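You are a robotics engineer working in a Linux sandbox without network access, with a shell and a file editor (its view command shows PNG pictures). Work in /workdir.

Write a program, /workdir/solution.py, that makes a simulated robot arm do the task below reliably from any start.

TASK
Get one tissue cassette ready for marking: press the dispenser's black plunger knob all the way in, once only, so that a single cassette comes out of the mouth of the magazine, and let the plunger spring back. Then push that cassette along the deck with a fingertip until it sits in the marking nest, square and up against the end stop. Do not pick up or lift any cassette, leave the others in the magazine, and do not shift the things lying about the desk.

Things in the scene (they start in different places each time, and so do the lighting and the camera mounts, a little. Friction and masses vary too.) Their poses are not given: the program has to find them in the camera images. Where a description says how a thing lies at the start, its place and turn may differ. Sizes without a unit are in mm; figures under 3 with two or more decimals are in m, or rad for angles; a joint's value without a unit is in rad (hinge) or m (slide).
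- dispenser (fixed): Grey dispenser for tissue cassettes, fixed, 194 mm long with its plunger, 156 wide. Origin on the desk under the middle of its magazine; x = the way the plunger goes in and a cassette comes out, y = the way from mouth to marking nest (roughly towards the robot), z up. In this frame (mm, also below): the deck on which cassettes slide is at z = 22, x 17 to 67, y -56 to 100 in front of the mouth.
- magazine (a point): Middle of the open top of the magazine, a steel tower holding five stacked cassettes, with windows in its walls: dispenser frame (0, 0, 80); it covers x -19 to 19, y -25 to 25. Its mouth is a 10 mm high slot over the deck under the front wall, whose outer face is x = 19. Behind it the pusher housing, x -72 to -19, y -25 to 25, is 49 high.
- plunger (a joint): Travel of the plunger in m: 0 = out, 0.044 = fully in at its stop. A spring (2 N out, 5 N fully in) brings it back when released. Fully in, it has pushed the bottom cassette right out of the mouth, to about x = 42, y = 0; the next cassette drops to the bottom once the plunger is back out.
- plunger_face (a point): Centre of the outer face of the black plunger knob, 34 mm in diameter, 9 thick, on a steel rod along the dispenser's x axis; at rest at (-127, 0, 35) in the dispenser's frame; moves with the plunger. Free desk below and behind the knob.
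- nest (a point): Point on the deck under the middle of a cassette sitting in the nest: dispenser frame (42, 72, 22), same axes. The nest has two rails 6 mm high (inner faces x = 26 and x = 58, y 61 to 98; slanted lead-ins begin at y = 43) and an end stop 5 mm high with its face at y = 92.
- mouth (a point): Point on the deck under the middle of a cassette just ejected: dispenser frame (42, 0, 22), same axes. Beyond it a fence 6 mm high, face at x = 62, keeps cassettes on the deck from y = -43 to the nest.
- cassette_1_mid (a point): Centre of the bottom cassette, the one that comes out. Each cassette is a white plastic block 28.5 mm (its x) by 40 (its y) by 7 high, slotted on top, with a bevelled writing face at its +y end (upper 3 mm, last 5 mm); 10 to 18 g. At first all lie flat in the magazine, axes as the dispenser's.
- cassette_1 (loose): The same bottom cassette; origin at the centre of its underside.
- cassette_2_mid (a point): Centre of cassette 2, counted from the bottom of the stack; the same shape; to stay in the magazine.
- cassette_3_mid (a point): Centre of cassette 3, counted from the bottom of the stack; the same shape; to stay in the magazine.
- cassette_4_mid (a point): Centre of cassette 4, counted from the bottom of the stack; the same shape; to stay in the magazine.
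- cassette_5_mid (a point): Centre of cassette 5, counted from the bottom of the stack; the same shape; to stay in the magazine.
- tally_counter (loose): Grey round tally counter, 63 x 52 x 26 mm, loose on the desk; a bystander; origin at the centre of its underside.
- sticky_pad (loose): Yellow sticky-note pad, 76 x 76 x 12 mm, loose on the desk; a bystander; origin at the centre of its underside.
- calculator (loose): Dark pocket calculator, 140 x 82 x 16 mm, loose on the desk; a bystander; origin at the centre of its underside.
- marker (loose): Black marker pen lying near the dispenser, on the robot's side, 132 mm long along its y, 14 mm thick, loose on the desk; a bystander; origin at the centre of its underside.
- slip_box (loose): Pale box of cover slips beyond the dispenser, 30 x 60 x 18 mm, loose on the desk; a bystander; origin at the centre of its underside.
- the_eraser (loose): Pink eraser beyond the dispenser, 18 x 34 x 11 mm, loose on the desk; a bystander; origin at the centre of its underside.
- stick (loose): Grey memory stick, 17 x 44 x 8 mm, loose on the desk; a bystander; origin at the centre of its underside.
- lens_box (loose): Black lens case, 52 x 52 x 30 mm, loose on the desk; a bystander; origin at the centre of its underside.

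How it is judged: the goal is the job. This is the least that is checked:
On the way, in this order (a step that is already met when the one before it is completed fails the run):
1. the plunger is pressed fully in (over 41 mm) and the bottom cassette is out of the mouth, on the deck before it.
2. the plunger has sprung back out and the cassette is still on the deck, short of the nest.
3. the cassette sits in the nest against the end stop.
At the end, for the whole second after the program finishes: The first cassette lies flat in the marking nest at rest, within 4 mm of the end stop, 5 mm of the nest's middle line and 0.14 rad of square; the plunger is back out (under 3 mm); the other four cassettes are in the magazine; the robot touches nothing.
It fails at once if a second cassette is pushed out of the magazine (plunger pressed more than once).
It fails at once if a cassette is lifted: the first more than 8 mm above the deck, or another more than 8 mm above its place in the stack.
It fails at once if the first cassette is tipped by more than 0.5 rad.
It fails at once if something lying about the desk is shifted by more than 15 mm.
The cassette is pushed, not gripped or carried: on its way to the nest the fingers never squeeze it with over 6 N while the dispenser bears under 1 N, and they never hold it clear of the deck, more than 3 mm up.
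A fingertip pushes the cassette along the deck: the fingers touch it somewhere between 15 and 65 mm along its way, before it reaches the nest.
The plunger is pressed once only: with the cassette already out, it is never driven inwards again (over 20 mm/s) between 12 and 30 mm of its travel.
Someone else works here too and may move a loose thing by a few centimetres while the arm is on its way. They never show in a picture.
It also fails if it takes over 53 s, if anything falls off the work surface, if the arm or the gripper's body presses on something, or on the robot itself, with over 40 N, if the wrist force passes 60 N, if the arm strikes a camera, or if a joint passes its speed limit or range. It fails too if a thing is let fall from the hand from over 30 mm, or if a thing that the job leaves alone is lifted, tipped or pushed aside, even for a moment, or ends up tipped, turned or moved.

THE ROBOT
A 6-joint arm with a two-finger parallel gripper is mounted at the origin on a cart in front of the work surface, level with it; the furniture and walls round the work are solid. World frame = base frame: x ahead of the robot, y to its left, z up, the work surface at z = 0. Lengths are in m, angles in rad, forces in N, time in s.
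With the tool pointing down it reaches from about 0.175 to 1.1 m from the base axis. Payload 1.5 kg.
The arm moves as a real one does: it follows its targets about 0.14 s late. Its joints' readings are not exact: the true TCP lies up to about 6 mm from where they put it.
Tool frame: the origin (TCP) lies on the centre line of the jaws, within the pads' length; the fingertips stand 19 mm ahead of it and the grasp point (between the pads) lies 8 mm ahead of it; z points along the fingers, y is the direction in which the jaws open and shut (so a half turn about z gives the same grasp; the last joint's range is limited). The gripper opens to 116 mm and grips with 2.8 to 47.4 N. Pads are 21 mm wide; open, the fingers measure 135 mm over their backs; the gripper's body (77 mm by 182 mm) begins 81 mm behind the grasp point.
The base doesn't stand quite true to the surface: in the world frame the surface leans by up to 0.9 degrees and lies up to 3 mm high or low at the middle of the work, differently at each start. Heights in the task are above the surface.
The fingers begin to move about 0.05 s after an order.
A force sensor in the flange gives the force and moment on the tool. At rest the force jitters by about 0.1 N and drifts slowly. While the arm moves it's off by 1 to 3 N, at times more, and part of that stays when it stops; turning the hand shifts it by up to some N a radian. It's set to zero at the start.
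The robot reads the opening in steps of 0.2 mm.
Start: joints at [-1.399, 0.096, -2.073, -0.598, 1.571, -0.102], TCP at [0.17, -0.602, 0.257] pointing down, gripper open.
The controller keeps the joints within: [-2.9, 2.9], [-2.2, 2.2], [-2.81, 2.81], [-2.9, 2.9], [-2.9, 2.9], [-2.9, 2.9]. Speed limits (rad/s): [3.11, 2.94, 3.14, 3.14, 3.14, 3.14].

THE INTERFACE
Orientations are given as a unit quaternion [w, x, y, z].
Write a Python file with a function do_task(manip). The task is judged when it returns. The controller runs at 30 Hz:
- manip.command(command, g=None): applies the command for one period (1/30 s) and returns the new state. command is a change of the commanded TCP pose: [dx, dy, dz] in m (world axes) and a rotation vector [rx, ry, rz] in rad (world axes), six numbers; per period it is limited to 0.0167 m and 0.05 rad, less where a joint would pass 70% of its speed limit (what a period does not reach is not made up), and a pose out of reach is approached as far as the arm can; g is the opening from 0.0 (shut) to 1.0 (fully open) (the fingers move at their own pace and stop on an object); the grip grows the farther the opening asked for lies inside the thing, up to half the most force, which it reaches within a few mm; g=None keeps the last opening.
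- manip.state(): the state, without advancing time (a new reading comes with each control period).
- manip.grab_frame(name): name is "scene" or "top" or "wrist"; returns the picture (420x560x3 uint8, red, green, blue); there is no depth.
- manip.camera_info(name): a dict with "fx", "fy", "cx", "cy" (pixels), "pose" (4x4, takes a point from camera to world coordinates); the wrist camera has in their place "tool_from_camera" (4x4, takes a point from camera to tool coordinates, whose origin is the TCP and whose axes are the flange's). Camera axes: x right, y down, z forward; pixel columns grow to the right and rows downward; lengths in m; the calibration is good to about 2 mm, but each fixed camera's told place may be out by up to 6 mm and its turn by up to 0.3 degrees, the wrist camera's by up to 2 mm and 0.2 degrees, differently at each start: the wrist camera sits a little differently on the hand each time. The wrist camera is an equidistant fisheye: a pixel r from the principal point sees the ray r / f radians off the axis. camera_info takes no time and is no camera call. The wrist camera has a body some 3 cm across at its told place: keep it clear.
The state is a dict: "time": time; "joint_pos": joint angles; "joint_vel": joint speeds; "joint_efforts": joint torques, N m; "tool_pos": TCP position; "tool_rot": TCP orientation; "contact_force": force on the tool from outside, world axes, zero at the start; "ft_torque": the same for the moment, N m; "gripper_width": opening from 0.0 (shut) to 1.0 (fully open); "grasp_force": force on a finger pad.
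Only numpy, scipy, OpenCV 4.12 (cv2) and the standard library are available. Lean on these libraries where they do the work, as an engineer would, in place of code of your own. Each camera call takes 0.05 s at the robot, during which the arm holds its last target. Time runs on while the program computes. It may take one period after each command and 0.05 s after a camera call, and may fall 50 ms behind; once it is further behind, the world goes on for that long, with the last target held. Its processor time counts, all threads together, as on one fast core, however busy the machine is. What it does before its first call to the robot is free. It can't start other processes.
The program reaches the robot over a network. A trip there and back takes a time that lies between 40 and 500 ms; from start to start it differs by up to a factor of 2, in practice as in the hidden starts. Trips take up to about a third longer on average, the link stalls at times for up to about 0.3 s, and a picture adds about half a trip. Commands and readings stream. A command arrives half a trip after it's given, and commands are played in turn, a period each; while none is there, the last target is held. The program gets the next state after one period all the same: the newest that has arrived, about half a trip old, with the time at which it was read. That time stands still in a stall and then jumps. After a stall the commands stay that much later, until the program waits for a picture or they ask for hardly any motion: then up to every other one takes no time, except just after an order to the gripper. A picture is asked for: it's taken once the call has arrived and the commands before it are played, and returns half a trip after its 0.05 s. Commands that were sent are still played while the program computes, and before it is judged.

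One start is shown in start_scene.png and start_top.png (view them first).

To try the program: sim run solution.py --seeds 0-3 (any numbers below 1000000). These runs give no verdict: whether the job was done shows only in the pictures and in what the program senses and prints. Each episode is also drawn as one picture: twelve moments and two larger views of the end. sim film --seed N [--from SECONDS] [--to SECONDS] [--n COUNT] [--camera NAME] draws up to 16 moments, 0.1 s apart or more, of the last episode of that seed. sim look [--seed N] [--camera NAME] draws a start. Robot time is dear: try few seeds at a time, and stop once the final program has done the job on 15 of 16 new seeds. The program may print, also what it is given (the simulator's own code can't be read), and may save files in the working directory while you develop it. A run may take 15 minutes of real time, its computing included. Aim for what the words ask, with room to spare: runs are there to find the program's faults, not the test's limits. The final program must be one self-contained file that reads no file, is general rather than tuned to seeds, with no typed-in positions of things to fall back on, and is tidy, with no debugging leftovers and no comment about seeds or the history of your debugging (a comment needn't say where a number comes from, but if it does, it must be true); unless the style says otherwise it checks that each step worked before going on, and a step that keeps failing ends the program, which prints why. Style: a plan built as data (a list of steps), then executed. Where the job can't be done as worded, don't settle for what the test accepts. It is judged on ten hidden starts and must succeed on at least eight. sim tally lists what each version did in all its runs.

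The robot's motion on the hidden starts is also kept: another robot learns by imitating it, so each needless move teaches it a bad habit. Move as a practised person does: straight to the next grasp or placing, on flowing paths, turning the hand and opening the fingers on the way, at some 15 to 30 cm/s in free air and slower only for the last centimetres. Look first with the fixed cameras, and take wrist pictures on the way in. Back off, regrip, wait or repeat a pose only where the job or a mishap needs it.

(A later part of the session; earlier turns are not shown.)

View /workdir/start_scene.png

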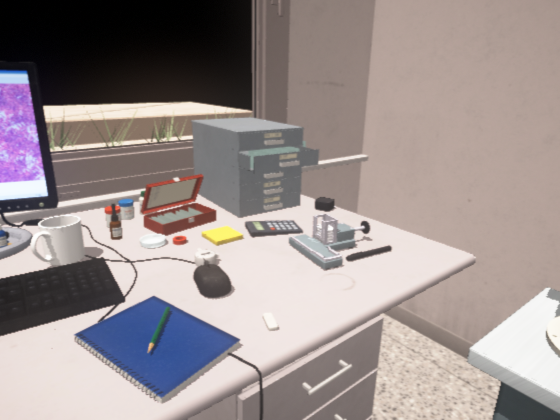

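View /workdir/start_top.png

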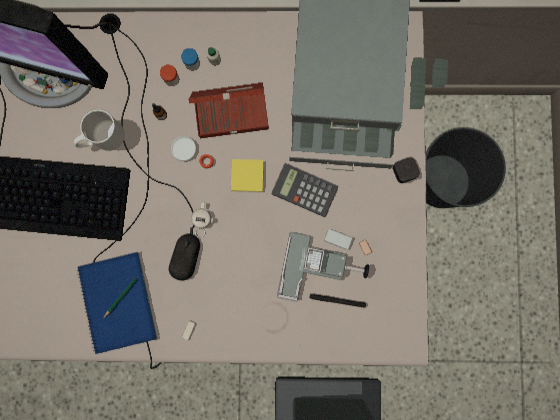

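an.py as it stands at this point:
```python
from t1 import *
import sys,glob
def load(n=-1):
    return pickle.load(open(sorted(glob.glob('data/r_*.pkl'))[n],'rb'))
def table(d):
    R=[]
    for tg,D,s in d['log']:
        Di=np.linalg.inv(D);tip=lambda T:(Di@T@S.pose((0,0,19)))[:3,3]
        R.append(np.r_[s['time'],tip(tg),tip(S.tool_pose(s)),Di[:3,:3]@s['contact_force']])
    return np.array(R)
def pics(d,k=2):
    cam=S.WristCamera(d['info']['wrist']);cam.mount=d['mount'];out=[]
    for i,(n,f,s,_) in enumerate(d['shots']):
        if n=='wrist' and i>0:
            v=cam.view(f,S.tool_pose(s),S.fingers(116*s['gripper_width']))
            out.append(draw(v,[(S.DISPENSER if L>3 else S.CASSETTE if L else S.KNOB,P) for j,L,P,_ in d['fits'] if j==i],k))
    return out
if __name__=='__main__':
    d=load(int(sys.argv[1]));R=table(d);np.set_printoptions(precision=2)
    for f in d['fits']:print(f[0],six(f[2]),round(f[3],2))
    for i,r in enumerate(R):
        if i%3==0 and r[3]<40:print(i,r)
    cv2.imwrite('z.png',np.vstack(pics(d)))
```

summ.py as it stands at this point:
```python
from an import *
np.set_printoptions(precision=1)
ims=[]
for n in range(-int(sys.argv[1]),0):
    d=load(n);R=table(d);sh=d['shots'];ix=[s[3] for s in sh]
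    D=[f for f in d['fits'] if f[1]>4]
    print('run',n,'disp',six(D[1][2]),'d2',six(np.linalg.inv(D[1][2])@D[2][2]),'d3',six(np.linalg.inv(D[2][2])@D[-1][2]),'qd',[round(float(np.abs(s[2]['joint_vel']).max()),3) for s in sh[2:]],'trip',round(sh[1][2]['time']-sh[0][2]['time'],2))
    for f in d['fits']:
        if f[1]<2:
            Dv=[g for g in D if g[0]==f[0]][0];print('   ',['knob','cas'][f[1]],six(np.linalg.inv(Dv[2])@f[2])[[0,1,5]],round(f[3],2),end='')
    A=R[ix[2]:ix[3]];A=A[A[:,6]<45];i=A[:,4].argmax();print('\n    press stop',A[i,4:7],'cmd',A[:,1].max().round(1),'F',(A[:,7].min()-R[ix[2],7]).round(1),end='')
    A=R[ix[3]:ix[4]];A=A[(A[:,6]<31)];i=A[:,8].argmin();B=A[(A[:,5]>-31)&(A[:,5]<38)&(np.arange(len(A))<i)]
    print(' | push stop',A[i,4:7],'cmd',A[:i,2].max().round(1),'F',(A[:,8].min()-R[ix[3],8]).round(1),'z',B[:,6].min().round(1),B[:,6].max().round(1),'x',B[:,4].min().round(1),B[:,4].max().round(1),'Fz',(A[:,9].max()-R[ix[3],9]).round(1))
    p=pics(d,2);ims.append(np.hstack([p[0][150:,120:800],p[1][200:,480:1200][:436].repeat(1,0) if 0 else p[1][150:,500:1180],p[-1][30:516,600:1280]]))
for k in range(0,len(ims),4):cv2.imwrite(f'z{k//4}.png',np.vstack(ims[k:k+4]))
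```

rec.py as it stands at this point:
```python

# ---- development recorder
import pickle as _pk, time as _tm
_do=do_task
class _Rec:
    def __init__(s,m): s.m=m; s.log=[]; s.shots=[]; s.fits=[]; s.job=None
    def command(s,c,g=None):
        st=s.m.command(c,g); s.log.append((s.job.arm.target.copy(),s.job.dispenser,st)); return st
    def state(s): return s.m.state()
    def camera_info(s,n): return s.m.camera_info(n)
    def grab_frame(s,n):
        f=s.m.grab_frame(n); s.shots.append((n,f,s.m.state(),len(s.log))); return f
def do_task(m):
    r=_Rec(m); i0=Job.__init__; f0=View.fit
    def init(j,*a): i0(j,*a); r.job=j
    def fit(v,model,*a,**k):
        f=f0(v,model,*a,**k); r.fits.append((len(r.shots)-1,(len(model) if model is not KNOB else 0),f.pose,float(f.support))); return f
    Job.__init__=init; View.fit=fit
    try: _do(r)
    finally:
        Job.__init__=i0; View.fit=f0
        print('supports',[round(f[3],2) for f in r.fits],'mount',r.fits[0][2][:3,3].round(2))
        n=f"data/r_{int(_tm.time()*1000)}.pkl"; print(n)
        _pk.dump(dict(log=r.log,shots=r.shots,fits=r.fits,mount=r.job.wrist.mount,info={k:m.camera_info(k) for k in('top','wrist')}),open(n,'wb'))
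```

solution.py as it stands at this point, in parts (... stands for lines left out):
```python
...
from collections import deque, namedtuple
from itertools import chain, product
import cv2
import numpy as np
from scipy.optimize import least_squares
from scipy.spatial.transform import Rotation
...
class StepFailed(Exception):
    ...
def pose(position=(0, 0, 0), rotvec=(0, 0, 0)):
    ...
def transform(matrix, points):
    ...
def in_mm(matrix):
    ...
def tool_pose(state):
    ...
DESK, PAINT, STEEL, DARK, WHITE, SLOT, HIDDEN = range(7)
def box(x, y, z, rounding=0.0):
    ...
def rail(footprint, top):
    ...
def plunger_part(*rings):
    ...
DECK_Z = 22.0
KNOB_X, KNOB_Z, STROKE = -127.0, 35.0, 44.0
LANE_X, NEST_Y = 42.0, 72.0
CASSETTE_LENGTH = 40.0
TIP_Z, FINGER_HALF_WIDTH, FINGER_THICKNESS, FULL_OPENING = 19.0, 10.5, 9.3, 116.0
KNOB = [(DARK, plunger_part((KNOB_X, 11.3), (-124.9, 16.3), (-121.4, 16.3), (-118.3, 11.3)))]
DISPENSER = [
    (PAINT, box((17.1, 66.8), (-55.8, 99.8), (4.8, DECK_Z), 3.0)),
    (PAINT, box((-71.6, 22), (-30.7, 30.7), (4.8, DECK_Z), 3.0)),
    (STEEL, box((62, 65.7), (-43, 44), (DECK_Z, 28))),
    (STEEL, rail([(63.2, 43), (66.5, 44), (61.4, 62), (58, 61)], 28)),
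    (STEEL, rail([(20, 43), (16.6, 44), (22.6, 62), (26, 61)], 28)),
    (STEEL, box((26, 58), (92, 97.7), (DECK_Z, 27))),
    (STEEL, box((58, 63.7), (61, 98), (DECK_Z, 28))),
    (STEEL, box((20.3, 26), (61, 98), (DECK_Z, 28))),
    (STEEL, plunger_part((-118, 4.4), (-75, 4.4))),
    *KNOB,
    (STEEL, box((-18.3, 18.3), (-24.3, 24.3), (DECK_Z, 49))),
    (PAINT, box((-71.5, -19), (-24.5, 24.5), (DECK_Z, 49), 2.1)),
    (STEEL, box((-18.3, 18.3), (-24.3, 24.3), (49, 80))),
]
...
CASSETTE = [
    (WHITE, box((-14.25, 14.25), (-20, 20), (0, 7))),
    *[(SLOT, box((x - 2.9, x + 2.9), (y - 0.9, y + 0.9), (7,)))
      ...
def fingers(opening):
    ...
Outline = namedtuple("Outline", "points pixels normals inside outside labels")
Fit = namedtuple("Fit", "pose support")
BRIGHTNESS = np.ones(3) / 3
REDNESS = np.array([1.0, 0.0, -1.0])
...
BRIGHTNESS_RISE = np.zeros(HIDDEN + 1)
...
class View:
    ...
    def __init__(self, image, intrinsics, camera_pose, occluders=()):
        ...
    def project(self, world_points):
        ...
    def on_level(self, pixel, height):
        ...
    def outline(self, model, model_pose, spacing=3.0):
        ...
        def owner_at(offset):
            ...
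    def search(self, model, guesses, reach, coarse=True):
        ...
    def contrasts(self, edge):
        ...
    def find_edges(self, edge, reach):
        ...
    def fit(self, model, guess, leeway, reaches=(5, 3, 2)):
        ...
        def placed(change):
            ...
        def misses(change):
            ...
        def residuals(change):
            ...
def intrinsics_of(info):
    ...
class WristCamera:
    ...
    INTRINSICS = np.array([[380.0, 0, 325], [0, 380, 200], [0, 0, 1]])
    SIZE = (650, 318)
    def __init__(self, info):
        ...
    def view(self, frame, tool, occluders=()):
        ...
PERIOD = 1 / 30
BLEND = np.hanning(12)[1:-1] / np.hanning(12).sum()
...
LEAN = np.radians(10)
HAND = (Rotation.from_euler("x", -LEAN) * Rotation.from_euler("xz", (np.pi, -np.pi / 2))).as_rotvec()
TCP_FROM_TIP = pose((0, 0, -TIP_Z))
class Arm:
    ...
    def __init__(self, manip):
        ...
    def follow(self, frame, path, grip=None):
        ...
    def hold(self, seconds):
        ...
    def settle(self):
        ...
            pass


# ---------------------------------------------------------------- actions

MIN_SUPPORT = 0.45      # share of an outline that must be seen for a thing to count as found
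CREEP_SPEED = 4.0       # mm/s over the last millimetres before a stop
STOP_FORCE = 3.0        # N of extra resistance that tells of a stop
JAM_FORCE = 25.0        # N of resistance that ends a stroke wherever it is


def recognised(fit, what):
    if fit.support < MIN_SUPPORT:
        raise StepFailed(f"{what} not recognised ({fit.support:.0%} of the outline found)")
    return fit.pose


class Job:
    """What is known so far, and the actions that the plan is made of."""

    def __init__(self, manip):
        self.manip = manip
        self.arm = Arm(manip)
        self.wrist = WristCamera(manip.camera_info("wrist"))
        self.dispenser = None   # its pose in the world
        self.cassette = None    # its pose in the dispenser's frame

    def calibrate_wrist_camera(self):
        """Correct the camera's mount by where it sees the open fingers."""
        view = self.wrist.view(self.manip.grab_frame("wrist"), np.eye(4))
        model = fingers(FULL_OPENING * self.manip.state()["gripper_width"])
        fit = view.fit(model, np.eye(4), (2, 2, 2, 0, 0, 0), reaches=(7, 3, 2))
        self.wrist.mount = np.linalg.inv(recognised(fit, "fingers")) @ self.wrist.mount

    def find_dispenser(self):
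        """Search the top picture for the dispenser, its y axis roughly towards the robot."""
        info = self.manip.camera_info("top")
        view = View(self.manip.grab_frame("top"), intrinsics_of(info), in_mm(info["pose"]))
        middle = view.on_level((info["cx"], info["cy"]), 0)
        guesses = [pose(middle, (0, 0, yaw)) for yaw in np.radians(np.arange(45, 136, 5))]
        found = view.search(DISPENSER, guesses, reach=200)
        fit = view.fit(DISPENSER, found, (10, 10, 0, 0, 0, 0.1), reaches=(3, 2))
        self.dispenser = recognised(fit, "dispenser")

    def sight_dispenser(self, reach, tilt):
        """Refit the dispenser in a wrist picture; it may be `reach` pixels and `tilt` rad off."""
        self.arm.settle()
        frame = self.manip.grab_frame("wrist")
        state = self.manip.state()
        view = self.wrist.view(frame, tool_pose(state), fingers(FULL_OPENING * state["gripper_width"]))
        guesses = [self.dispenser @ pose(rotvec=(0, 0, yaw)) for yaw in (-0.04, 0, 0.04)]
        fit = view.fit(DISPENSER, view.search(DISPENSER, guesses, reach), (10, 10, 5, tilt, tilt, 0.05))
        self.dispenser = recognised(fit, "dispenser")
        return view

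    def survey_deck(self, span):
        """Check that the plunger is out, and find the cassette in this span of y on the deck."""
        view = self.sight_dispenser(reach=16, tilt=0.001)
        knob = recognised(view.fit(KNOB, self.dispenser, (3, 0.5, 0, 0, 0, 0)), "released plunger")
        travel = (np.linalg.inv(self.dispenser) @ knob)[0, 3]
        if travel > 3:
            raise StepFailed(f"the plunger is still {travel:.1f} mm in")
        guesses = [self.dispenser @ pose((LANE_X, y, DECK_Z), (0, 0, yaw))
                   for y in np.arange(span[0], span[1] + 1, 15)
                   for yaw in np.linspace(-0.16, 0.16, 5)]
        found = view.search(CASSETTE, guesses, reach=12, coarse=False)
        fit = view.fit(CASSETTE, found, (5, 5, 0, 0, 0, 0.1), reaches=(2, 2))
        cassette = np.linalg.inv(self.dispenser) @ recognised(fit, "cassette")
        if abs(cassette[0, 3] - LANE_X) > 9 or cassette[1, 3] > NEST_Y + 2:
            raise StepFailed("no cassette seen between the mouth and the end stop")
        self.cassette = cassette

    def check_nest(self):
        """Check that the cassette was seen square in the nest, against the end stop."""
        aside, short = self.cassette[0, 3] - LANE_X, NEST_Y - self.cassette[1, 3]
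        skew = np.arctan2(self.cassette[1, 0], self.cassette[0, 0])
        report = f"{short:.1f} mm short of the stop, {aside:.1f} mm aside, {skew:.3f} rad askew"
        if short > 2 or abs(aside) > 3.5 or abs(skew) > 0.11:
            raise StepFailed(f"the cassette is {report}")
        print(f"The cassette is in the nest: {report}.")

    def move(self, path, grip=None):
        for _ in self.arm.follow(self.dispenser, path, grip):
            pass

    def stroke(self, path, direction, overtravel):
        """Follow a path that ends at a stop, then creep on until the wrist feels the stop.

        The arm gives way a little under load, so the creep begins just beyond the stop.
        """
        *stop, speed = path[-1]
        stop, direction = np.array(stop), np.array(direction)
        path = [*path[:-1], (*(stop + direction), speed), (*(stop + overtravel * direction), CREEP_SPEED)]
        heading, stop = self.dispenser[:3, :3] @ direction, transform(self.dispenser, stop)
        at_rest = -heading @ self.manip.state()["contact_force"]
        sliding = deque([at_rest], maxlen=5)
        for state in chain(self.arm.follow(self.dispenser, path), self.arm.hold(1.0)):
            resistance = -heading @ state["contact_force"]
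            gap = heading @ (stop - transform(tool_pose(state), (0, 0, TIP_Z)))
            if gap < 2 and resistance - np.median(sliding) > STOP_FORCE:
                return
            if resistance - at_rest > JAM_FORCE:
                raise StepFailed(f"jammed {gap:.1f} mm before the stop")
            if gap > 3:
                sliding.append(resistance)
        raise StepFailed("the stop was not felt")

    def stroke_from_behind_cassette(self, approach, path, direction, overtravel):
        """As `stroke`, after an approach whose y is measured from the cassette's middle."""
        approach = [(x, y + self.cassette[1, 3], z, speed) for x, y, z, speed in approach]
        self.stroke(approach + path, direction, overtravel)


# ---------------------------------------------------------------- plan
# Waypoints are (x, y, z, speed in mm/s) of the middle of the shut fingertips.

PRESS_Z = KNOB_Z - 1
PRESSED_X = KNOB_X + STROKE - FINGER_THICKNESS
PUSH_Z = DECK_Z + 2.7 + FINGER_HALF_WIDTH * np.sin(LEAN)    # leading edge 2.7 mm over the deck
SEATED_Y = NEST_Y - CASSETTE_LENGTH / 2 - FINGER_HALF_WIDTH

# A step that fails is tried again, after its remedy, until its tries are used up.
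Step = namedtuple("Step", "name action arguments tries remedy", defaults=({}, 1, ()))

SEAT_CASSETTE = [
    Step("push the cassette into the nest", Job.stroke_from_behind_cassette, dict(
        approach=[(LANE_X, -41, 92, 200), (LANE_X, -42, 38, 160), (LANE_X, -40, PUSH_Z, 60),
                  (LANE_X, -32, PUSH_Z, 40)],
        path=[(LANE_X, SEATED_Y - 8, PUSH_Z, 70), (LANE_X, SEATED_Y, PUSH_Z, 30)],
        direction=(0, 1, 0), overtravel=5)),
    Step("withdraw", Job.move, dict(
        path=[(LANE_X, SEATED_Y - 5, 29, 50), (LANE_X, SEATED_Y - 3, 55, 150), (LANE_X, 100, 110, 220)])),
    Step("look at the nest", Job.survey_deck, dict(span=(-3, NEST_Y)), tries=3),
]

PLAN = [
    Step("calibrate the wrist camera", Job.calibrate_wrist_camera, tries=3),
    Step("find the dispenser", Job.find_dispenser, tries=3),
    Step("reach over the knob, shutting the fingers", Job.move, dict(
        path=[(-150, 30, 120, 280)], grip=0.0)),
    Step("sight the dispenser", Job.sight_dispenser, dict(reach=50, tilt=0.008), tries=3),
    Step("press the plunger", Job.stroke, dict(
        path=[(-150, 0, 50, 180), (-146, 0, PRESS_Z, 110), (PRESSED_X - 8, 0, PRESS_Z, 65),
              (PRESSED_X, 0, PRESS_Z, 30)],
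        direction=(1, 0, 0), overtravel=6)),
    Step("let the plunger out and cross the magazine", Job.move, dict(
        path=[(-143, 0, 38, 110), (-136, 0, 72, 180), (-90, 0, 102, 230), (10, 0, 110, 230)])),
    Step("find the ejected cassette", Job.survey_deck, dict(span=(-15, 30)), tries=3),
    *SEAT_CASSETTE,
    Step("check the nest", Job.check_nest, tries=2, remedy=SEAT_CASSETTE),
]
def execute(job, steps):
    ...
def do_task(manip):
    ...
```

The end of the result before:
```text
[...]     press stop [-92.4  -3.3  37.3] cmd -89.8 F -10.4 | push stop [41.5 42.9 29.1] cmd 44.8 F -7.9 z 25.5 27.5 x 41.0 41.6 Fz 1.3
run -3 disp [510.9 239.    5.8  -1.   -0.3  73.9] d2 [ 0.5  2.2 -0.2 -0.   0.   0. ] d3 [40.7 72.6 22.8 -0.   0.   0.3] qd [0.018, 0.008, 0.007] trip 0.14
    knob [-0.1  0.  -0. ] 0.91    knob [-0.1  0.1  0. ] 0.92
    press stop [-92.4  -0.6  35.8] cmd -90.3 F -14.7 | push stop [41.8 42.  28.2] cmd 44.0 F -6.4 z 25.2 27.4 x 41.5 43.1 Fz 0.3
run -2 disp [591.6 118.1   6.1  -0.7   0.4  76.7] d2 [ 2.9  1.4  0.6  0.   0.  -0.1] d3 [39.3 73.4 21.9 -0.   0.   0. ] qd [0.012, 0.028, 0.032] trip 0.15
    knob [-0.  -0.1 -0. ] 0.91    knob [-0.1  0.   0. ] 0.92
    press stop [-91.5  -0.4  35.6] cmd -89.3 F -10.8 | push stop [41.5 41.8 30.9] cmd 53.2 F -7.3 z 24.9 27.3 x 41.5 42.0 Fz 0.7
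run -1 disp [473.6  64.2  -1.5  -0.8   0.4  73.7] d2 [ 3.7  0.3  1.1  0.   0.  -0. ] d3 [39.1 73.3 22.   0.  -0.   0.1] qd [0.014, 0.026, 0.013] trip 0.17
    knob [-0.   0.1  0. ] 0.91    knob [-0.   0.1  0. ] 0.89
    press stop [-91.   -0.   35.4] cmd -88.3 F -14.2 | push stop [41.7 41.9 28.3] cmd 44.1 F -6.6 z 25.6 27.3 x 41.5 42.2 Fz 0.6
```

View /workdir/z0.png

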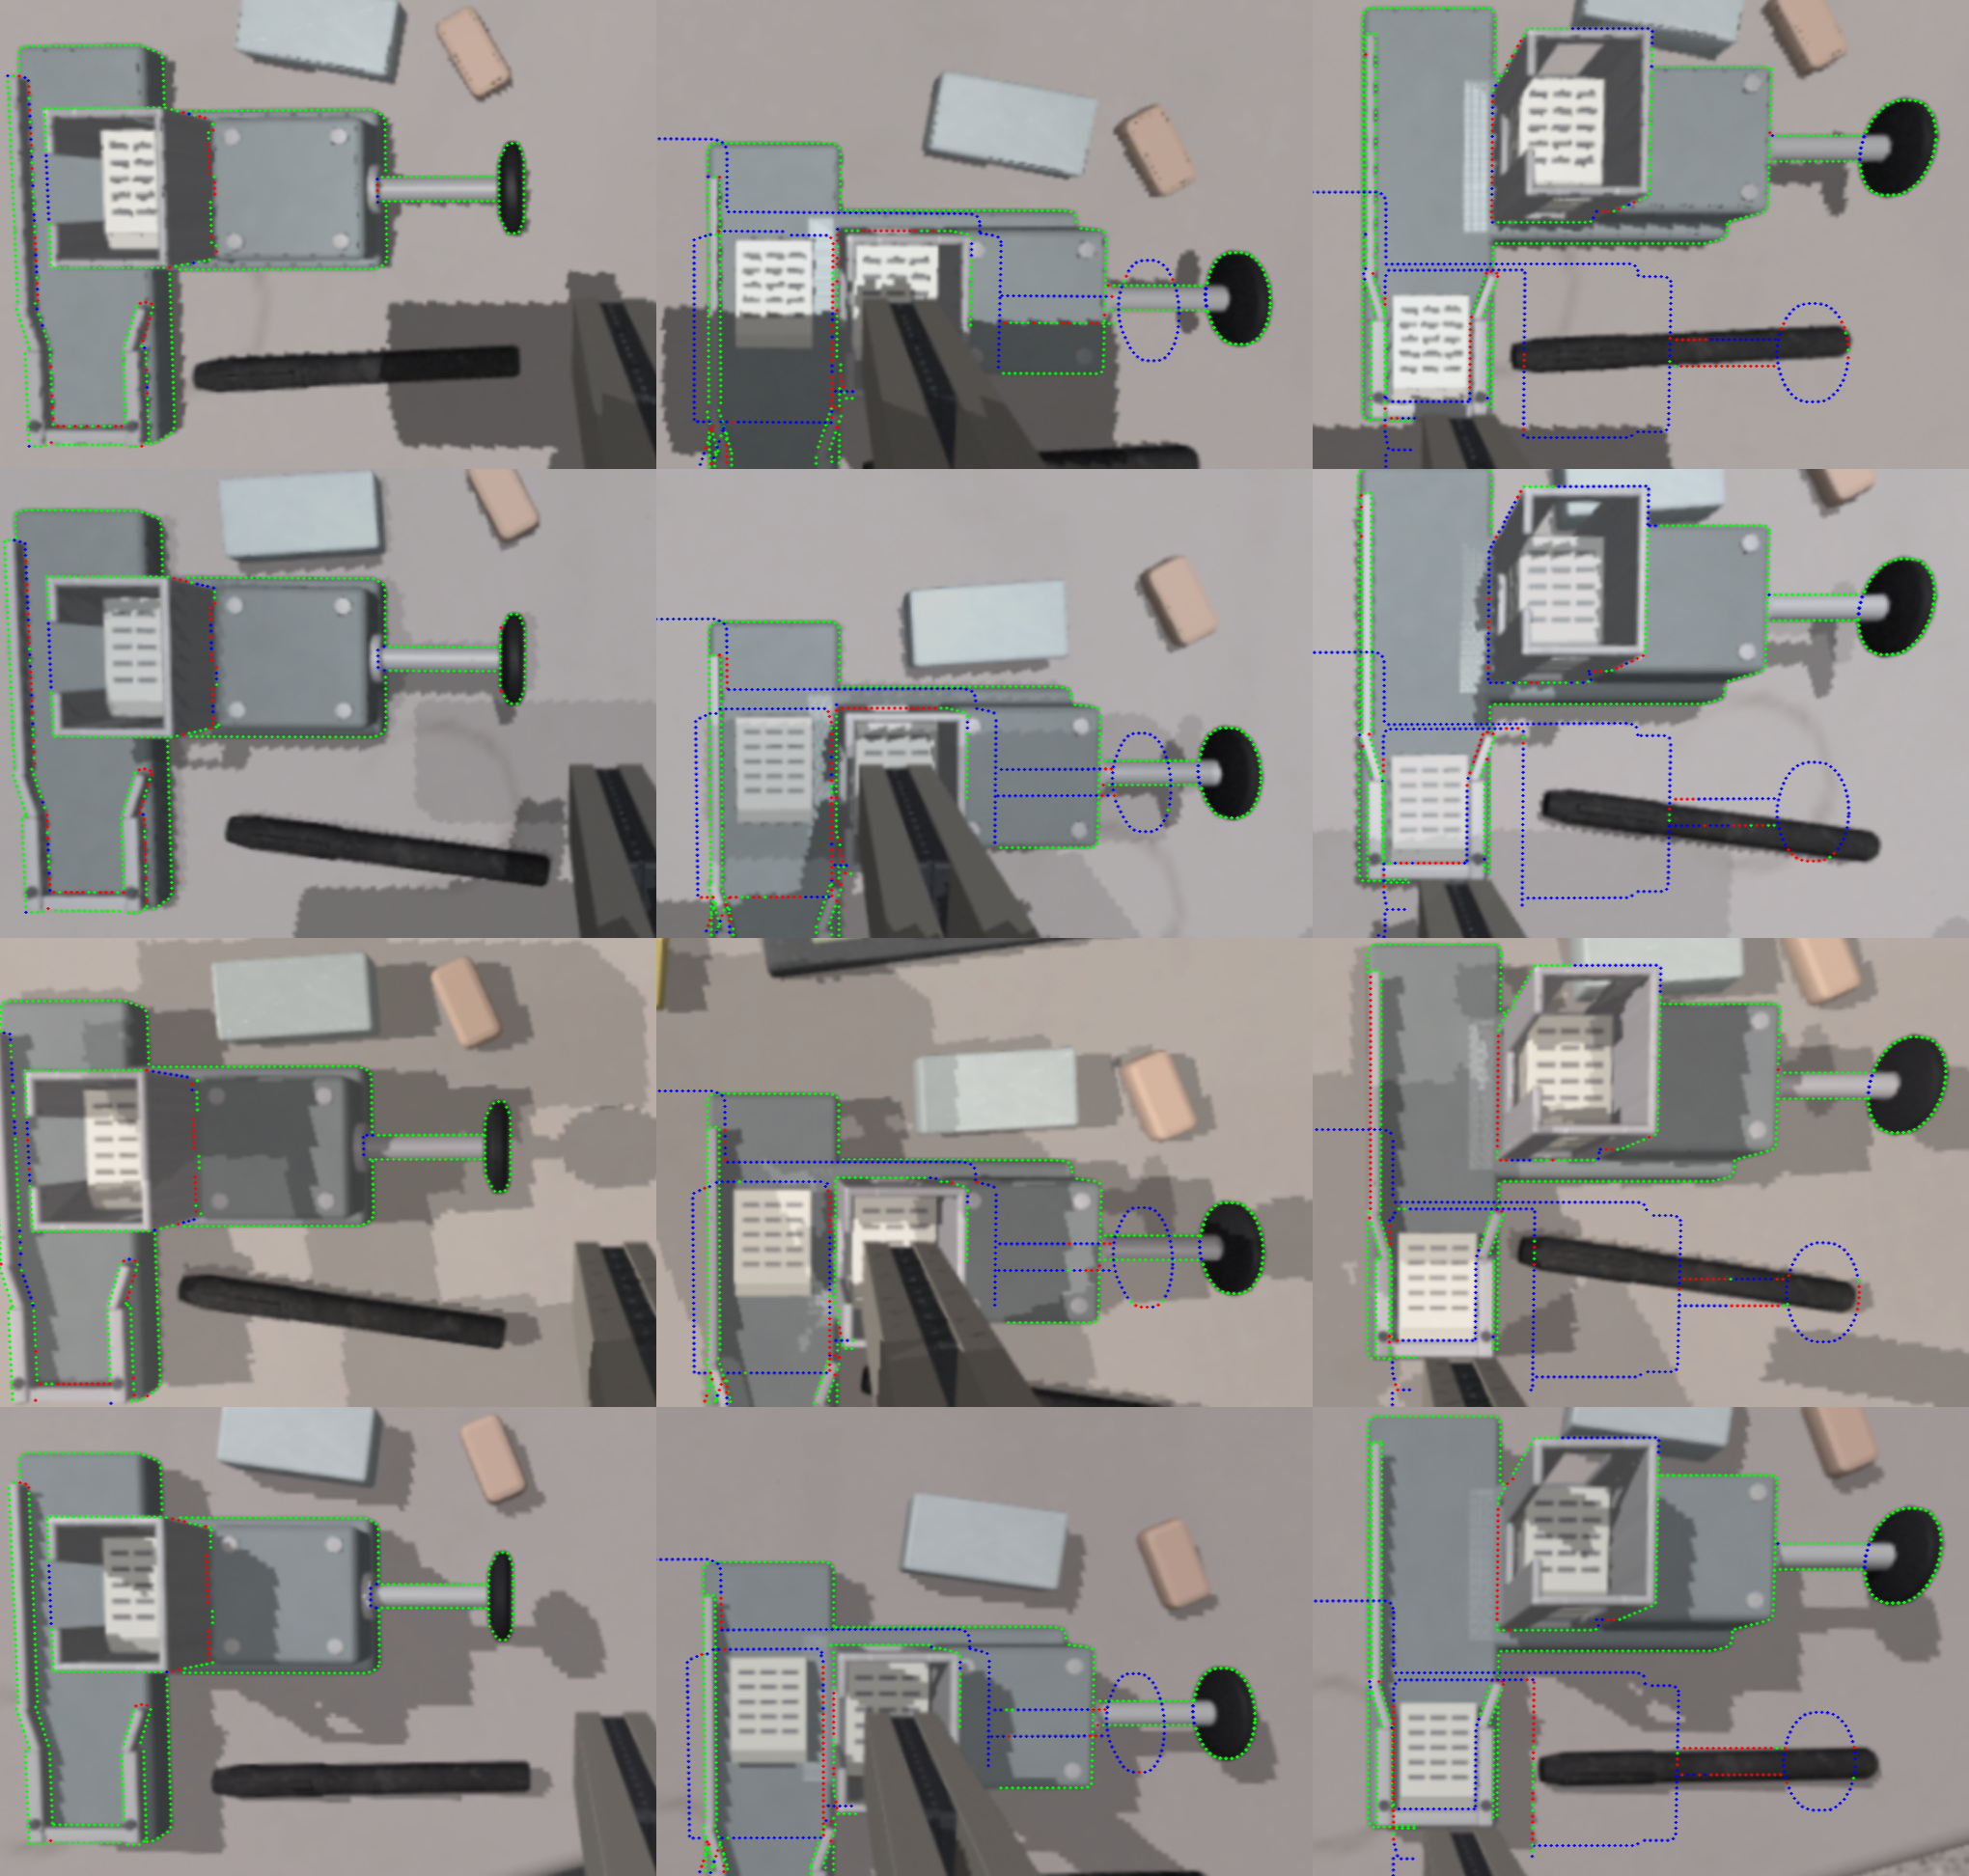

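```bash
cd /workdir; sed -i 's/(len(model) if model is not KNOB else 0)/(0 if model is KNOB else 1 if model is CASSETTE else len(model))/' rec.py; python3 -c "
from an import *
np.set_printoptions(precision=1)
for n in (-4,-2):
  d=load(n);R=table(d);A=R[d['shots'][3][3]:d['shots'][4][3]];print(n);print(A[-42:-14])
d=load(-3);R=table(d);A=R[d['shots'][2][3]:d['shots'][3][3]];print(A[20:110:3])"; sim film --seed 23 --from 10.6 --to 12.4 --n 12 --camera wrist
```

```text
-4
[[10.7 42.  44.2 26.5 41.5 42.5 27.4 -1.  -1.9  0. ]
 [10.7 42.  44.3 26.5 41.5 42.5 27.5 -1.3 -2.   0.3]
 [10.8 42.  44.4 26.5 41.5 42.5 27.6 -1.4 -2.4 -0. ]
 [10.8 42.  44.6 26.5 41.5 42.5 27.7 -1.4 -2.5 -0. ]
 [10.8 42.  44.7 26.5 41.5 42.6 27.8 -1.4 -2.7  0.1]
 [10.9 42.  44.8 26.5 41.5 42.6 27.8 -1.6 -3.4  0.2]
 [10.9 42.  44.8 26.5 41.5 42.6 27.9 -1.4 -3.7  0.1]
 [10.9 42.  44.7 26.6 41.5 42.7 28.  -1.6 -4.4  0.1]
 [11.  42.  44.4 26.6 41.5 42.7 28.  -1.6 -4.5  0.3]
 [11.  42.  43.9 26.8 41.5 42.7 28.1 -1.6 -5.2  0.4]
 [11.  42.  43.1 27.  41.5 42.7 28.2 -1.6 -5.6  0.4]
 [11.1 42.  42.  27.4 41.5 42.8 28.3 -1.6 -6.7  0.3]
 [11.1 42.  40.8 28.1 41.5 42.8 28.4 -1.7 -6.5  0.6]
 [11.1 42.  39.6 29.2 41.5 42.8 28.4 -1.4 -6.9  0.4]
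 [11.2 42.  38.6 31.  41.5 42.8 28.5 -1.7 -6.1  0.6]
 [11.2 42.  38.  33.5 41.6 42.8 28.5 -1.6 -5.9  0.4]
 [11.2 42.  37.7 36.9 41.6 42.8 28.6 -1.5 -5.1  0.4]
 [11.3 42.  37.9 40.9 41.6 42.7 28.7 -1.6 -3.9  0.1]
 [11.3 42.  38.7 45.5 41.6 42.7 28.9 -2.  -2.9  0.3]
 [11.3 42.  40.4 50.4 41.5 42.8 28.9 -2.2 -6.5  0.2]
 [11.4 42.  42.9 55.3 41.5 42.9 29.1 -1.7 -8.3  0.2]
 [11.4 42.  46.4 60.2 41.5 42.9 29.5 -1.6 -6.1 -0.1]
 [11.4 42.  50.6 65.1 41.5 43.  30.6 -1.7 -4.6 -0.5]
 [11.5 42.  55.5 70.  41.5 43.2 32.5 -1.5 -1.9 -0.5]
 [11.5 42.  60.8 74.9 41.4 43.2 35.1 -1.2 -0.4 -1.1]
 [11.5 42.  66.2 79.8 41.4 42.6 38.8 -1.2 -0.3 -1.1]
 [11.6 42.  71.7 84.7 41.4 41.9 42.4 -1.  -1.5 -1.3]
 [11.6 42.  77.1 89.6 41.5 41.6 49.  -1.1 -1.4 -0.8]]
-2
[[10.7 42.  43.2 26.5 41.6 39.8 27.3  2.4  3.9  0.1]
 [10.7 42.  43.4 26.5 41.6 39.8 27.3  2.4  3.9  0.1]
 [10.7 42.  43.5 26.5 41.6 39.8 27.3  2.4  3.9  0.1]
 [10.7 42.  43.6 26.5 41.6 39.8 27.3  2.4  3.9  0.1]
 [10.7 42.  43.8 26.5 41.6 39.8 27.3  2.4  3.9  0.1]
 [10.8 42.  43.9 26.5 41.7 41.4 28.1  2.2 -0.   0.1]
 [10.9 42.  43.9 26.5 41.7 41.4 28.2  2.  -0.1  0.2]
 [10.9 42.  43.8 26.6 41.7 41.4 28.2  2.1 -0.3  0.4]
 [10.9 42.  43.5 26.7 41.7 41.4 28.2  2.4 -1.1  0.3]
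 [11.  42.  43.  26.8 41.7 41.4 28.2  2.1 -1.4  0.2]
 [11.  42.  42.2 27.1 41.7 41.5 28.3  2.  -1.8  0.4]
 [11.  42.  41.2 27.6 41.7 41.5 28.3  2.  -2.6  0.2]
 [11.1 42.  40.1 28.5 41.7 41.5 28.4  2.  -2.5  0.4]
 [11.1 42.  39.  30.  41.7 41.5 28.5  1.8 -2.9  0.2]
 [11.1 42.  38.2 32.2 41.7 41.5 28.5  2.  -2.9  0.7]
 [11.2 42.  37.7 35.2 41.7 41.5 28.6  2.1 -2.8  0.5]
 [11.2 42.  37.7 39.  41.7 41.5 28.6  1.8 -2.5  0.4]
 [11.2 42.  38.2 43.3 41.7 41.5 28.6  1.9 -2.1  0.5]
 [11.3 42.  39.5 48.1 41.7 41.5 28.7  1.9 -1.8  0.6]
 [11.3 42.  41.6 53.  41.7 41.5 28.7  1.4 -1.8  0.5]
 [11.3 42.  44.6 57.9 41.8 41.5 28.9  1.8 -0.3  0.2]
 [11.4 42.  48.5 62.9 41.7 41.5 29.4  2.4 -0.1 -0. ]
 [11.4 42.  53.2 67.8 41.6 41.7 29.8  3.  -3.1  0. ]
 [11.4 42.  58.3 72.7 41.5 41.8 30.9  3.7 -3.3  0. ]
 [11.5 42.  63.7 77.5 41.5 42.  32.6  3.5 -0.2 -0.5]
 [11.5 42.  69.2 82.4 41.4 42.3 34.9  2.2  3.5 -0.6]
 [11.5 42.  74.6 87.3 41.3 42.2 38.1  2.2  3.2 -0.8]
 [11.6 42.  80.  92.1 41.6 41.7 42.7  2.   2.7 -1.1]]
[[   4.6 -145.8    0.3   37.9 -146.6    9.2   63.9    0.7    0.6   -0.6]
 [   4.7 -140.6    0.2   34.3 -146.4    3.9   48.7    1.3    0.2    0. ]
 [   4.8 -134.2    0.2   34.  -145.4    1.9   38.7    0.7    0.1   -0.3]
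 [   4.9 -127.7    0.2   34.  -142.2    1.2   34.6    0.9    0.5    0.2]
 [   5.  -121.2    0.2   34.  -136.     0.3   34.6   -2.3    3.2   -1.4]
 [   5.1 -114.7    0.2   34.  -128.8   -0.3   35.8   -3.2    2.1   -3. ]
 [   5.2 -108.2    0.2   34.  -122.5   -0.4   36.    -3.3    2.    -1.2]
 [   5.3 -102.3    0.2   34.  -115.    -0.5   35.9   -3.3    4.3    2.7]
 [   5.4  -98.1    0.2   34.  -108.5   -0.5   35.9   -4.     5.     3.1]
 [   5.5  -95.     0.2   34.  -102.8   -0.5   35.9   -4.5    4.1    3.2]
 [   5.6  -92.4    0.1   34.   -98.8   -0.5   36.    -4.4    4.7    3. ]
 [   5.7  -91.1    0.1   34.   -95.3   -0.5   36.    -4.8    4.5    3.2]
 [   5.8  -90.6    0.1   34.   -92.8   -0.5   36.    -4.7    4.9    3. ]
 [   5.9  -90.4    0.1   34.   -92.4   -0.6   35.8  -11.6    6.7   10.1]
 [   6.   -92.4    0.1   34.1  -92.4   -0.6   35.8  -13.9    7.4   12.1]
 [   6.1  -99.8    0.1   34.7  -92.4   -0.6   35.8  -14.     7.4   12.7]
 [   6.2 -110.4    0.1   35.5  -92.5   -0.6   35.8   -9.7    7.2   10.1]
 [   6.3 -121.4    0.1   36.3  -94.9   -1.5   35.4   -2.1    4.1    3. ]
 [   6.4 -132.1    0.1   37.5 -104.5   -1.9   35.3   -2.1    2.8    0.5]
 [   6.5 -139.1    0.1   42.9 -115.3   -1.6   36.    -1.5    0.5   -2.4]
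 [   6.6 -138.7    0.1   56.3 -128.5   -0.9   37.9   -0.8    0.2   -1.8]
 [   6.7 -130.5    0.1   72.1 -136.6   -1.2   44.4   -0.7    0.1   -2.1]
 [   6.8 -114.6    0.    85.8 -137.7   -1.5   56.3   -0.4   -0.4    0. ]
 [   6.9  -95.     0.    96.8 -133.2    0.1   70.1   -0.2    0.3    0.2]
 [   7.   -73.5    0.   102.8 -123.1    1.2   81.    -0.5    0.3   -0.2]
 [   7.1  -50.7    0.   105.1 -101.4    0.2   95.    -0.2   -0.     0.1]
 [   7.2  -27.8    0.   107.   -80.    -0.5  102.6    1.1    1.3    0.1]
 [   7.3   -6.2    0.   108.7  -59.1   -1.2  108.     1.4    0.4    1.5]
 [   7.4    7.     0.   109.8  -36.4   -1.4  110.7    1.1    0.9    1.1]
 [   7.5   10.     0.   110.   -15.2   -1.4  112.3    0.9   -0.2   -0.8]]
picture: /workdir/pics/part_0_23.png
```

```bash
cd /workdir; python3 - <<'E'
s=open('solution.py').read()
def rep(a,b):
    global s
    assert s.count(a)==1,a
    s=s.replace(a,b)
rep("path=[(LANE_X, SEATED_Y - 5, 29, 50), (LANE_X, SEATED_Y - 3, 55, 150), (LANE_X, 100, 110, 220)])),",
"path=[(LANE_X, SEATED_Y - 12, PUSH_Z, 60), (LANE_X, SEATED_Y - 13, 55, 130),\n              (LANE_X, 100, 110, 220)])),")
rep('Step("withdraw",','Step("back off the cassette and withdraw",')
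rep("(-143, 0, 38, 110), (-136, 0, 72, 180)","(-146, 0, 37, 110), (-139, 0, 72, 180)")
rep("STOP_FORCE = 3.0        # N of extra resistance that tells of a stop\n","")
rep("def stroke(self, path, direction, overtravel):","def stroke(self, path, direction, overtravel, force):")
rep("""then creep on until the wrist feels the stop.

        The arm gives way a little under load, so the creep begins just beyond the stop.""","""then creep on until the wrist feels the stop.

        The stop shows as `force` N more resistance than just before it.  The arm trails its
        target a little, so the creep begins 1 mm beyond the stop; it ends `overtravel` beyond.""")
rep("> STOP_FORCE","> force")
rep("approach, path, direction, overtravel):","approach, path, **ending):")
rep("approach + path, direction, overtravel)","approach + path, **ending)")
rep("overtravel=5)","overtravel=5, force=3)")
rep("overtravel=6)","overtravel=6, force=4)")
rep("""(LANE_X, -41, 92, 200), (LANE_X, -42, 38, 160), (LANE_X, -40, PUSH_Z, 60),
                  (LANE_X, -32, PUSH_Z, 40)]""","""(LANE_X, -43, 92, 200), (LANE_X, -44, 38, 160), (LANE_X, -43, PUSH_Z, 60),
                  (LANE_X, -37, PUSH_Z, 40)]""")
open('solution.py','w').write(s)
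E
cat >> summ.py <<'E'
for n in range(-int(sys.argv[1]),0):
    d=load(n);R=table(d);A=R[d['shots'][3][3]:d['shots'][4][3]];i=np.where(A[:,6]<31)[0][-1];j=np.where((A[:,5]>40)&(A[:,6]<33))[0]
    print('rise: y at z=31',A[i,5].round(1),'max z while at stop',A[j,6].max().round(1),'| descent: max y below z 33',A[(A[:,6]<36)&(A[:,6]>30)&(A[:,5]<0),5].max().round(1))
E
cat solution.py rec.py > dev_run.py; sim run dev_run.py --seeds 100-103 | grep -v drawn; python3 summ.py 4; sed -n '/^# -* motion/,$p' solution.py; awk 'length>105' solution.py
```

```text
seed 100: ran (13.48 s, 0.54 s of it while the program computed)
  peaks (forces smoothed over 0.04 s; joint_speed as a share of its limit): {'wrist_N': 14.11, 'joint_speed': 0.21}
  printed:
    The cassette is in the nest: -0.5 mm short of the stop, -0.3 mm aside, 0.000 rad askew.
    supports [0.95, 0.79, 0.9, 0.96, 0.88, 0.99, 0.76, 0.89, 0.99] mount [-1.25 -0.93 -0.58]
    data/r_1799222076068.pkl
seed 101: ran (14.47 s, 0.54 s of it while the program computed)
  peaks (forces smoothed over 0.04 s; joint_speed as a share of its limit): {'wrist_N': 19.09, 'joint_speed': 0.21}
  printed:
    The cassette is in the nest: -0.3 mm short of the stop, -1.4 mm aside, 0.003 rad askew.
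    supports [0.98, 0.92, 0.92, 0.95, 0.91, 0.97, 0.8, 0.91, 0.98] mount [-0.63 -0.45 -1.19]
    data/r_1799222075112.pkl
seed 102: ran (14.44 s, 0.58 s of it while the program computed)
  peaks (forces smoothed over 0.04 s; joint_speed as a share of its limit): {'wrist_N': 14.57, 'joint_speed': 0.28}
  printed:
    The cassette is in the nest: -0.2 mm short of the stop, -0.7 mm aside, 0.002 rad askew.
    supports [0.93, 0.89, 0.89, 0.93, 0.9, 1.0, 0.83, 0.91, 1.0] mount [ 1.04 -0.97  1.01]
    data/r_1799222074020.pkl
seed 103: ran (14.08 s, 0.55 s of it while the program computed)
  peaks (forces smoothed over 0.04 s; joint_speed as a share of its limit): {'wrist_N': 20.09, 'joint_speed': 0.26}
  printed:
    The cassette is in the nest: -0.4 mm short of the stop, -1.2 mm aside, 0.001 rad askew.
    supports [0.94, 0.88, 0.88, 0.91, 0.91, 0.95, 0.75, 0.91, 0.99] mount [-0.77  0.13 -0.24]
    data/r_1799222074661.pkl
4 run
run -4 disp [494.4  61.2   0.   -0.4  -0.1  83.1] d2 [ 3.7 -0.1  1.2 -0.  -0.   0. ] d3 [-1.5  4.1 -2.   0.   0.   0.1] qd [0.016, 0.027, 0.025] trip 0.18
    knob [ 0.1  0.  -0. ] 0.9    cas [41.6  0.5  0. ] 1.0    knob [0.1 0.1 0. ] 0.91    cas [41.3 72.2  0.1] 1.0
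    press stop [-91.3  -0.9  35.9] cmd -86.9 F -13.2 | push stop [41.6 42.8 28.3] cmd 44.8 F -6.2 z 25.6 27.3 x 41.6 42.0 Fz 0.9
run -3 disp [556.9 -30.1  -0.5  -0.6   0.2 102.6] d2 [ 3.6  1.5  1.  -0.   0.  -0.2] d3 [-2.2  1.4 -1.5 -0.   0.   0. ] qd [0.036, 0.031, 0.015] trip 0.17
    knob [-0.1 -0.  -0. ] 0.91    cas [41.8  0.5 -0.1] 0.95    knob [-0.1  0.   0. ] 0.91    cas [40.8 72.4  0. ] 0.99
    press stop [-91.2  -1.2  35.2] cmd -87.4 F -14.5 | push stop [41.4 41.2 28.5] cmd 43.5 F -6.3 z 25.7 27.4 x 41.4 42.8 Fz 0.6
run -2 disp [622.7  21.3   1.4  -1.1   0.6  93.4] d2 [ 2.9  2.1  0.7 -0.   0.  -0.1] d3 [-1.   1.1 -0.5  0.   0.  -0. ] qd [0.01, 0.019, 0.025] trip 0.17
    knob [-0.1  0.   0. ] 0.91    cas [41.6  0.5  0. ] 0.97    knob [-0.1 -0.   0. ] 0.91    cas [40.6 72.3  0.2] 0.98
    press stop [-91.2  -1.2  35. ] cmd -87.6 F -13.4 | push stop [41.4 40.4 29.7] cmd 44.2 F -7.7 z 25.4 27.4 x 41.3 43.7 Fz 0.8
run -1 disp [582.1  99.5   3.   -0.1   0.2  74.3] d2 [ 0.7  1.8  0.1  0.   0.  -0.1] d3 [-0.4  1.5 -0.1  0.   0.   0.1] qd [0.022, 0.012, 0.014] trip 0.14
    knob [-0.1 -0.  -0. ] 0.88    cas [41.8  0.5  0.1] 0.99    knob [-0.1  0.1 -0. ] 0.89    cas [41.7 72.5  0. ] 0.99
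    press stop [-92.5  -0.5  35.8] cmd -90.2 F -12.7 | push stop [41.7 41.8 28.4] cmd 43.9 F -6.0 z 25.3 27.4 x 41.6 42.2 Fz 1.0
rise: y at z=31 42.4 max z while at stop 28.4 | descent: max y below z 33 -41.7
rise: y at z=31 36.9 max z while at stop 28.6 | descent: max y below z 33 -41.4
rise: y at z=31 34.9 max z while at stop 29.8 | descent: max y below z 33 -42.0
rise: y at z=31 36.4 max z while at stop 28.7 | descent: max y below z 33 -42.1
# ---------------------------------------------------------------- motion

PERIOD = 1 / 30
BLEND = np.hanning(12)[1:-1] / np.hanning(12).sum()

# The jaws shut along the plunger's axis.  The hand leans towards the robot, which keeps the
# wrist camera away from the furniture behind the dispenser and bears the cassette downwards.
LEAN = np.radians(10)
HAND = (Rotation.from_euler("x", -LEAN) * Rotation.from_euler("xz", (np.pi, -np.pi / 2))).as_rotvec()
TCP_FROM_TIP = pose((0, 0, -TIP_Z))


class Arm:
    """Streams smooth fingertip paths and keeps track of the pose commanded."""

    def __init__(self, manip):
        self.manip = manip
        self.target = tool_pose(manip.state())

    def follow(self, frame, path, grip=None):
        """Pass through (x, y, z, speed) waypoints of `frame`, yielding the state each period."""
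        goals = [frame @ pose(waypoint[:3], HAND) @ TCP_FROM_TIP for waypoint in path]
        corners = np.array([self.target[:3, 3]] + [goal[:3, 3] for goal in goals])
        durations = np.linalg.norm(np.diff(corners, axis=0), axis=1) / [w[3] for w in path]
        times = np.r_[0, np.cumsum(durations)]
        ticks = np.arange(0, times[-1] + 2 * PERIOD, PERIOD)
        turn = Rotation.from_matrix(goals[-1][:3, :3] @ self.target[:3, :3].T).as_rotvec()
        turned = np.outer(times / max(times[-1], 1e-9), turn)
        steps = [np.convolve(np.diff(np.interp(ticks, times, axis)), BLEND)
                 for axis in np.hstack([corners, turned]).T]
        for step in np.transpose(steps):
            self.target[:3, :3] = Rotation.from_rotvec(step[3:]).as_matrix() @ self.target[:3, :3]
            self.target[:3, 3] += step[:3]
            yield self.manip.command(np.r_[step[:3] / 1000, step[3:]], grip)

    def hold(self, seconds):
        for _ in range(round(seconds / PERIOD)):
            yield self.manip.command(np.zeros(6))

    def settle(self):
        """Let the arm catch up, so that a picture and a reading show the same pose."""
        for _ in self.hold(0.13):
            pass


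# ---------------------------------------------------------------- actions

MIN_SUPPORT = 0.45      # share of an outline that must be seen for a thing to count as found
CREEP_SPEED = 4.0       # mm/s over the last millimetres before a stop
JAM_FORCE = 25.0        # N of resistance that ends a stroke wherever it is


def recognised(fit, what):
    if fit.support < MIN_SUPPORT:
        raise StepFailed(f"{what} not recognised ({fit.support:.0%} of the outline found)")
    return fit.pose


class Job:
    """What is known so far, and the actions that the plan is made of."""

    def __init__(self, manip):
        self.manip = manip
        self.arm = Arm(manip)
        self.wrist = WristCamera(manip.camera_info("wrist"))
        self.dispenser = None   # its pose in the world
        self.cassette = None    # its pose in the dispenser's frame

    def calibrate_wrist_camera(self):
        """Correct the camera's mount by where it sees the open fingers."""
        view = self.wrist.view(self.manip.grab_frame("wrist"), np.eye(4))
        model = fingers(FULL_OPENING * self.manip.state()["gripper_width"])
        fit = view.fit(model, np.eye(4), (2, 2, 2, 0, 0, 0), reaches=(7, 3, 2))
        self.wrist.mount = np.linalg.inv(recognised(fit, "fingers")) @ self.wrist.mount

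    def find_dispenser(self):
        """Search the top picture for the dispenser, its y axis roughly towards the robot."""
        info = self.manip.camera_info("top")
        view = View(self.manip.grab_frame("top"), intrinsics_of(info), in_mm(info["pose"]))
        middle = view.on_level((info["cx"], info["cy"]), 0)
        guesses = [pose(middle, (0, 0, yaw)) for yaw in np.radians(np.arange(45, 136, 5))]
        found = view.search(DISPENSER, guesses, reach=200)
        fit = view.fit(DISPENSER, found, (10, 10, 0, 0, 0, 0.1), reaches=(3, 2))
        self.dispenser = recognised(fit, "dispenser")

    def sight_dispenser(self, reach, tilt):
        """Refit the dispenser in a wrist picture; it may be `reach` pixels and `tilt` rad off."""
        self.arm.settle()
        frame = self.manip.grab_frame("wrist")
        state = self.manip.state()
        view = self.wrist.view(frame, tool_pose(state), fingers(FULL_OPENING * state["gripper_width"]))
        guesses = [self.dispenser @ pose(rotvec=(0, 0, yaw)) for yaw in (-0.04, 0, 0.04)]
        fit = view.fit(DISPENSER, view.search(DISPENSER, guesses, reach), (10, 10, 5, tilt, tilt, 0.05))
        self.dispenser = recognised(fit, "dispenser")
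        return view

    def survey_deck(self, span):
        """Check that the plunger is out, and find the cassette in this span of y on the deck."""
        view = self.sight_dispenser(reach=16, tilt=0.001)
        knob = recognised(view.fit(KNOB, self.dispenser, (3, 0.5, 0, 0, 0, 0)), "released plunger")
        travel = (np.linalg.inv(self.dispenser) @ knob)[0, 3]
        if travel > 3:
            raise StepFailed(f"the plunger is still {travel:.1f} mm in")
        guesses = [self.dispenser @ pose((LANE_X, y, DECK_Z), (0, 0, yaw))
                   for y in np.arange(span[0], span[1] + 1, 15)
                   for yaw in np.linspace(-0.16, 0.16, 5)]
        found = view.search(CASSETTE, guesses, reach=12, coarse=False)
        fit = view.fit(CASSETTE, found, (5, 5, 0, 0, 0, 0.1), reaches=(2, 2))
        cassette = np.linalg.inv(self.dispenser) @ recognised(fit, "cassette")
        if abs(cassette[0, 3] - LANE_X) > 9 or cassette[1, 3] > NEST_Y + 2:
            raise StepFailed("no cassette seen between the mouth and the end stop")
        self.cassette = cassette

    def check_nest(self):
        """Check that the cassette was seen square in the nest, against the end stop."""
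        aside, short = self.cassette[0, 3] - LANE_X, NEST_Y - self.cassette[1, 3]
        skew = np.arctan2(self.cassette[1, 0], self.cassette[0, 0])
        report = f"{short:.1f} mm short of the stop, {aside:.1f} mm aside, {skew:.3f} rad askew"
        if short > 2 or abs(aside) > 3.5 or abs(skew) > 0.11:
            raise StepFailed(f"the cassette is {report}")
        print(f"The cassette is in the nest: {report}.")

    def move(self, path, grip=None):
        for _ in self.arm.follow(self.dispenser, path, grip):
            pass

    def stroke(self, path, direction, overtravel, force):
        """Follow a path that ends at a stop, then creep on until the wrist feels the stop.

        The stop shows as `force` N more resistance than just before it.  The arm trails its
        target a little, so the creep begins 1 mm beyond the stop; it ends `overtravel` beyond.
        """
        *stop, speed = path[-1]
        stop, direction = np.array(stop), np.array(direction)
        path = [*path[:-1], (*(stop + direction), speed), (*(stop + overtravel * direction), CREEP_SPEED)]
        heading, stop = self.dispenser[:3, :3] @ direction, transform(self.dispenser, stop)
        at_rest = -heading @ self.manip.state()["contact_force"]
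        sliding = deque([at_rest], maxlen=5)
        for state in chain(self.arm.follow(self.dispenser, path), self.arm.hold(1.0)):
            resistance = -heading @ state["contact_force"]
            gap = heading @ (stop - transform(tool_pose(state), (0, 0, TIP_Z)))
            if gap < 2 and resistance - np.median(sliding) > force:
                return
            if resistance - at_rest > JAM_FORCE:
                raise StepFailed(f"jammed {gap:.1f} mm before the stop")
            if gap > 3:
                sliding.append(resistance)
        raise StepFailed("the stop was not felt")

    def stroke_from_behind_cassette(self, approach, path, **ending):
        """As `stroke`, after an approach whose y is measured from the cassette's middle."""
        approach = [(x, y + self.cassette[1, 3], z, speed) for x, y, z, speed in approach]
        self.stroke(approach + path, **ending)


# ---------------------------------------------------------------- plan
# Waypoints are (x, y, z, speed in mm/s) of the middle of the shut fingertips.

PRESS_Z = KNOB_Z - 1
PRESSED_X = KNOB_X + STROKE - FINGER_THICKNESS
PUSH_Z = DECK_Z + 2.7 + FINGER_HALF_WIDTH * np.sin(LEAN)    # leading edge 2.7 mm over the deck
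SEATED_Y = NEST_Y - CASSETTE_LENGTH / 2 - FINGER_HALF_WIDTH

# A step that fails is tried again, after its remedy, until its tries are used up.
Step = namedtuple("Step", "name action arguments tries remedy", defaults=({}, 1, ()))

SEAT_CASSETTE = [
    Step("push the cassette into the nest", Job.stroke_from_behind_cassette, dict(
        approach=[(LANE_X, -43, 92, 200), (LANE_X, -44, 38, 160), (LANE_X, -43, PUSH_Z, 60),
                  (LANE_X, -37, PUSH_Z, 40)],
        path=[(LANE_X, SEATED_Y - 8, PUSH_Z, 70), (LANE_X, SEATED_Y, PUSH_Z, 30)],
        direction=(0, 1, 0), overtravel=5, force=3)),
    Step("back off the cassette and withdraw", Job.move, dict(
        path=[(LANE_X, SEATED_Y - 12, PUSH_Z, 60), (LANE_X, SEATED_Y - 13, 55, 130),
              (LANE_X, 100, 110, 220)])),
    Step("look at the nest", Job.survey_deck, dict(span=(-3, NEST_Y)), tries=3),
]

PLAN = [
    Step("calibrate the wrist camera", Job.calibrate_wrist_camera, tries=3),
    Step("find the dispenser", Job.find_dispenser, tries=3),
    Step("reach over the knob, shutting the fingers", Job.move, dict(
        path=[(-150, 30, 120, 280)], grip=0.0)),
    Step("sight the dispenser", Job.sight_dispenser, dict(reach=50, tilt=0.008), tries=3),
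    Step("press the plunger", Job.stroke, dict(
        path=[(-150, 0, 50, 180), (-146, 0, PRESS_Z, 110), (PRESSED_X - 8, 0, PRESS_Z, 65),
              (PRESSED_X, 0, PRESS_Z, 30)],
        direction=(1, 0, 0), overtravel=6, force=4)),
    Step("let the plunger out and cross the magazine", Job.move, dict(
        path=[(-146, 0, 37, 110), (-139, 0, 72, 180), (-90, 0, 102, 230), (10, 0, 110, 230)])),
    Step("find the ejected cassette", Job.survey_deck, dict(span=(-15, 30)), tries=3),
    *SEAT_CASSETTE,
    Step("check the nest", Job.check_nest, tries=2, remedy=SEAT_CASSETTE),
]


def execute(job, steps):
    for step in steps:
        for tries_left in reversed(range(step.tries)):
            try:
                step.action(job, **step.arguments)
                break
            except StepFailed as failure:
                if not tries_left:
                    raise StepFailed(f"could not {step.name}: {failure}") from None
                print(f"Trying again to {step.name}: {failure}.")
                execute(job, step.remedy)


def do_task(manip):
    try:
        execute(Job(manip), PLAN)
    except StepFailed as failure:
        print(f"Stopped, {failure}.")
        path = [*path[:-1], (*(stop + direction), speed), (*(stop + overtravel * direction), CREEP_SPEED)]
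```

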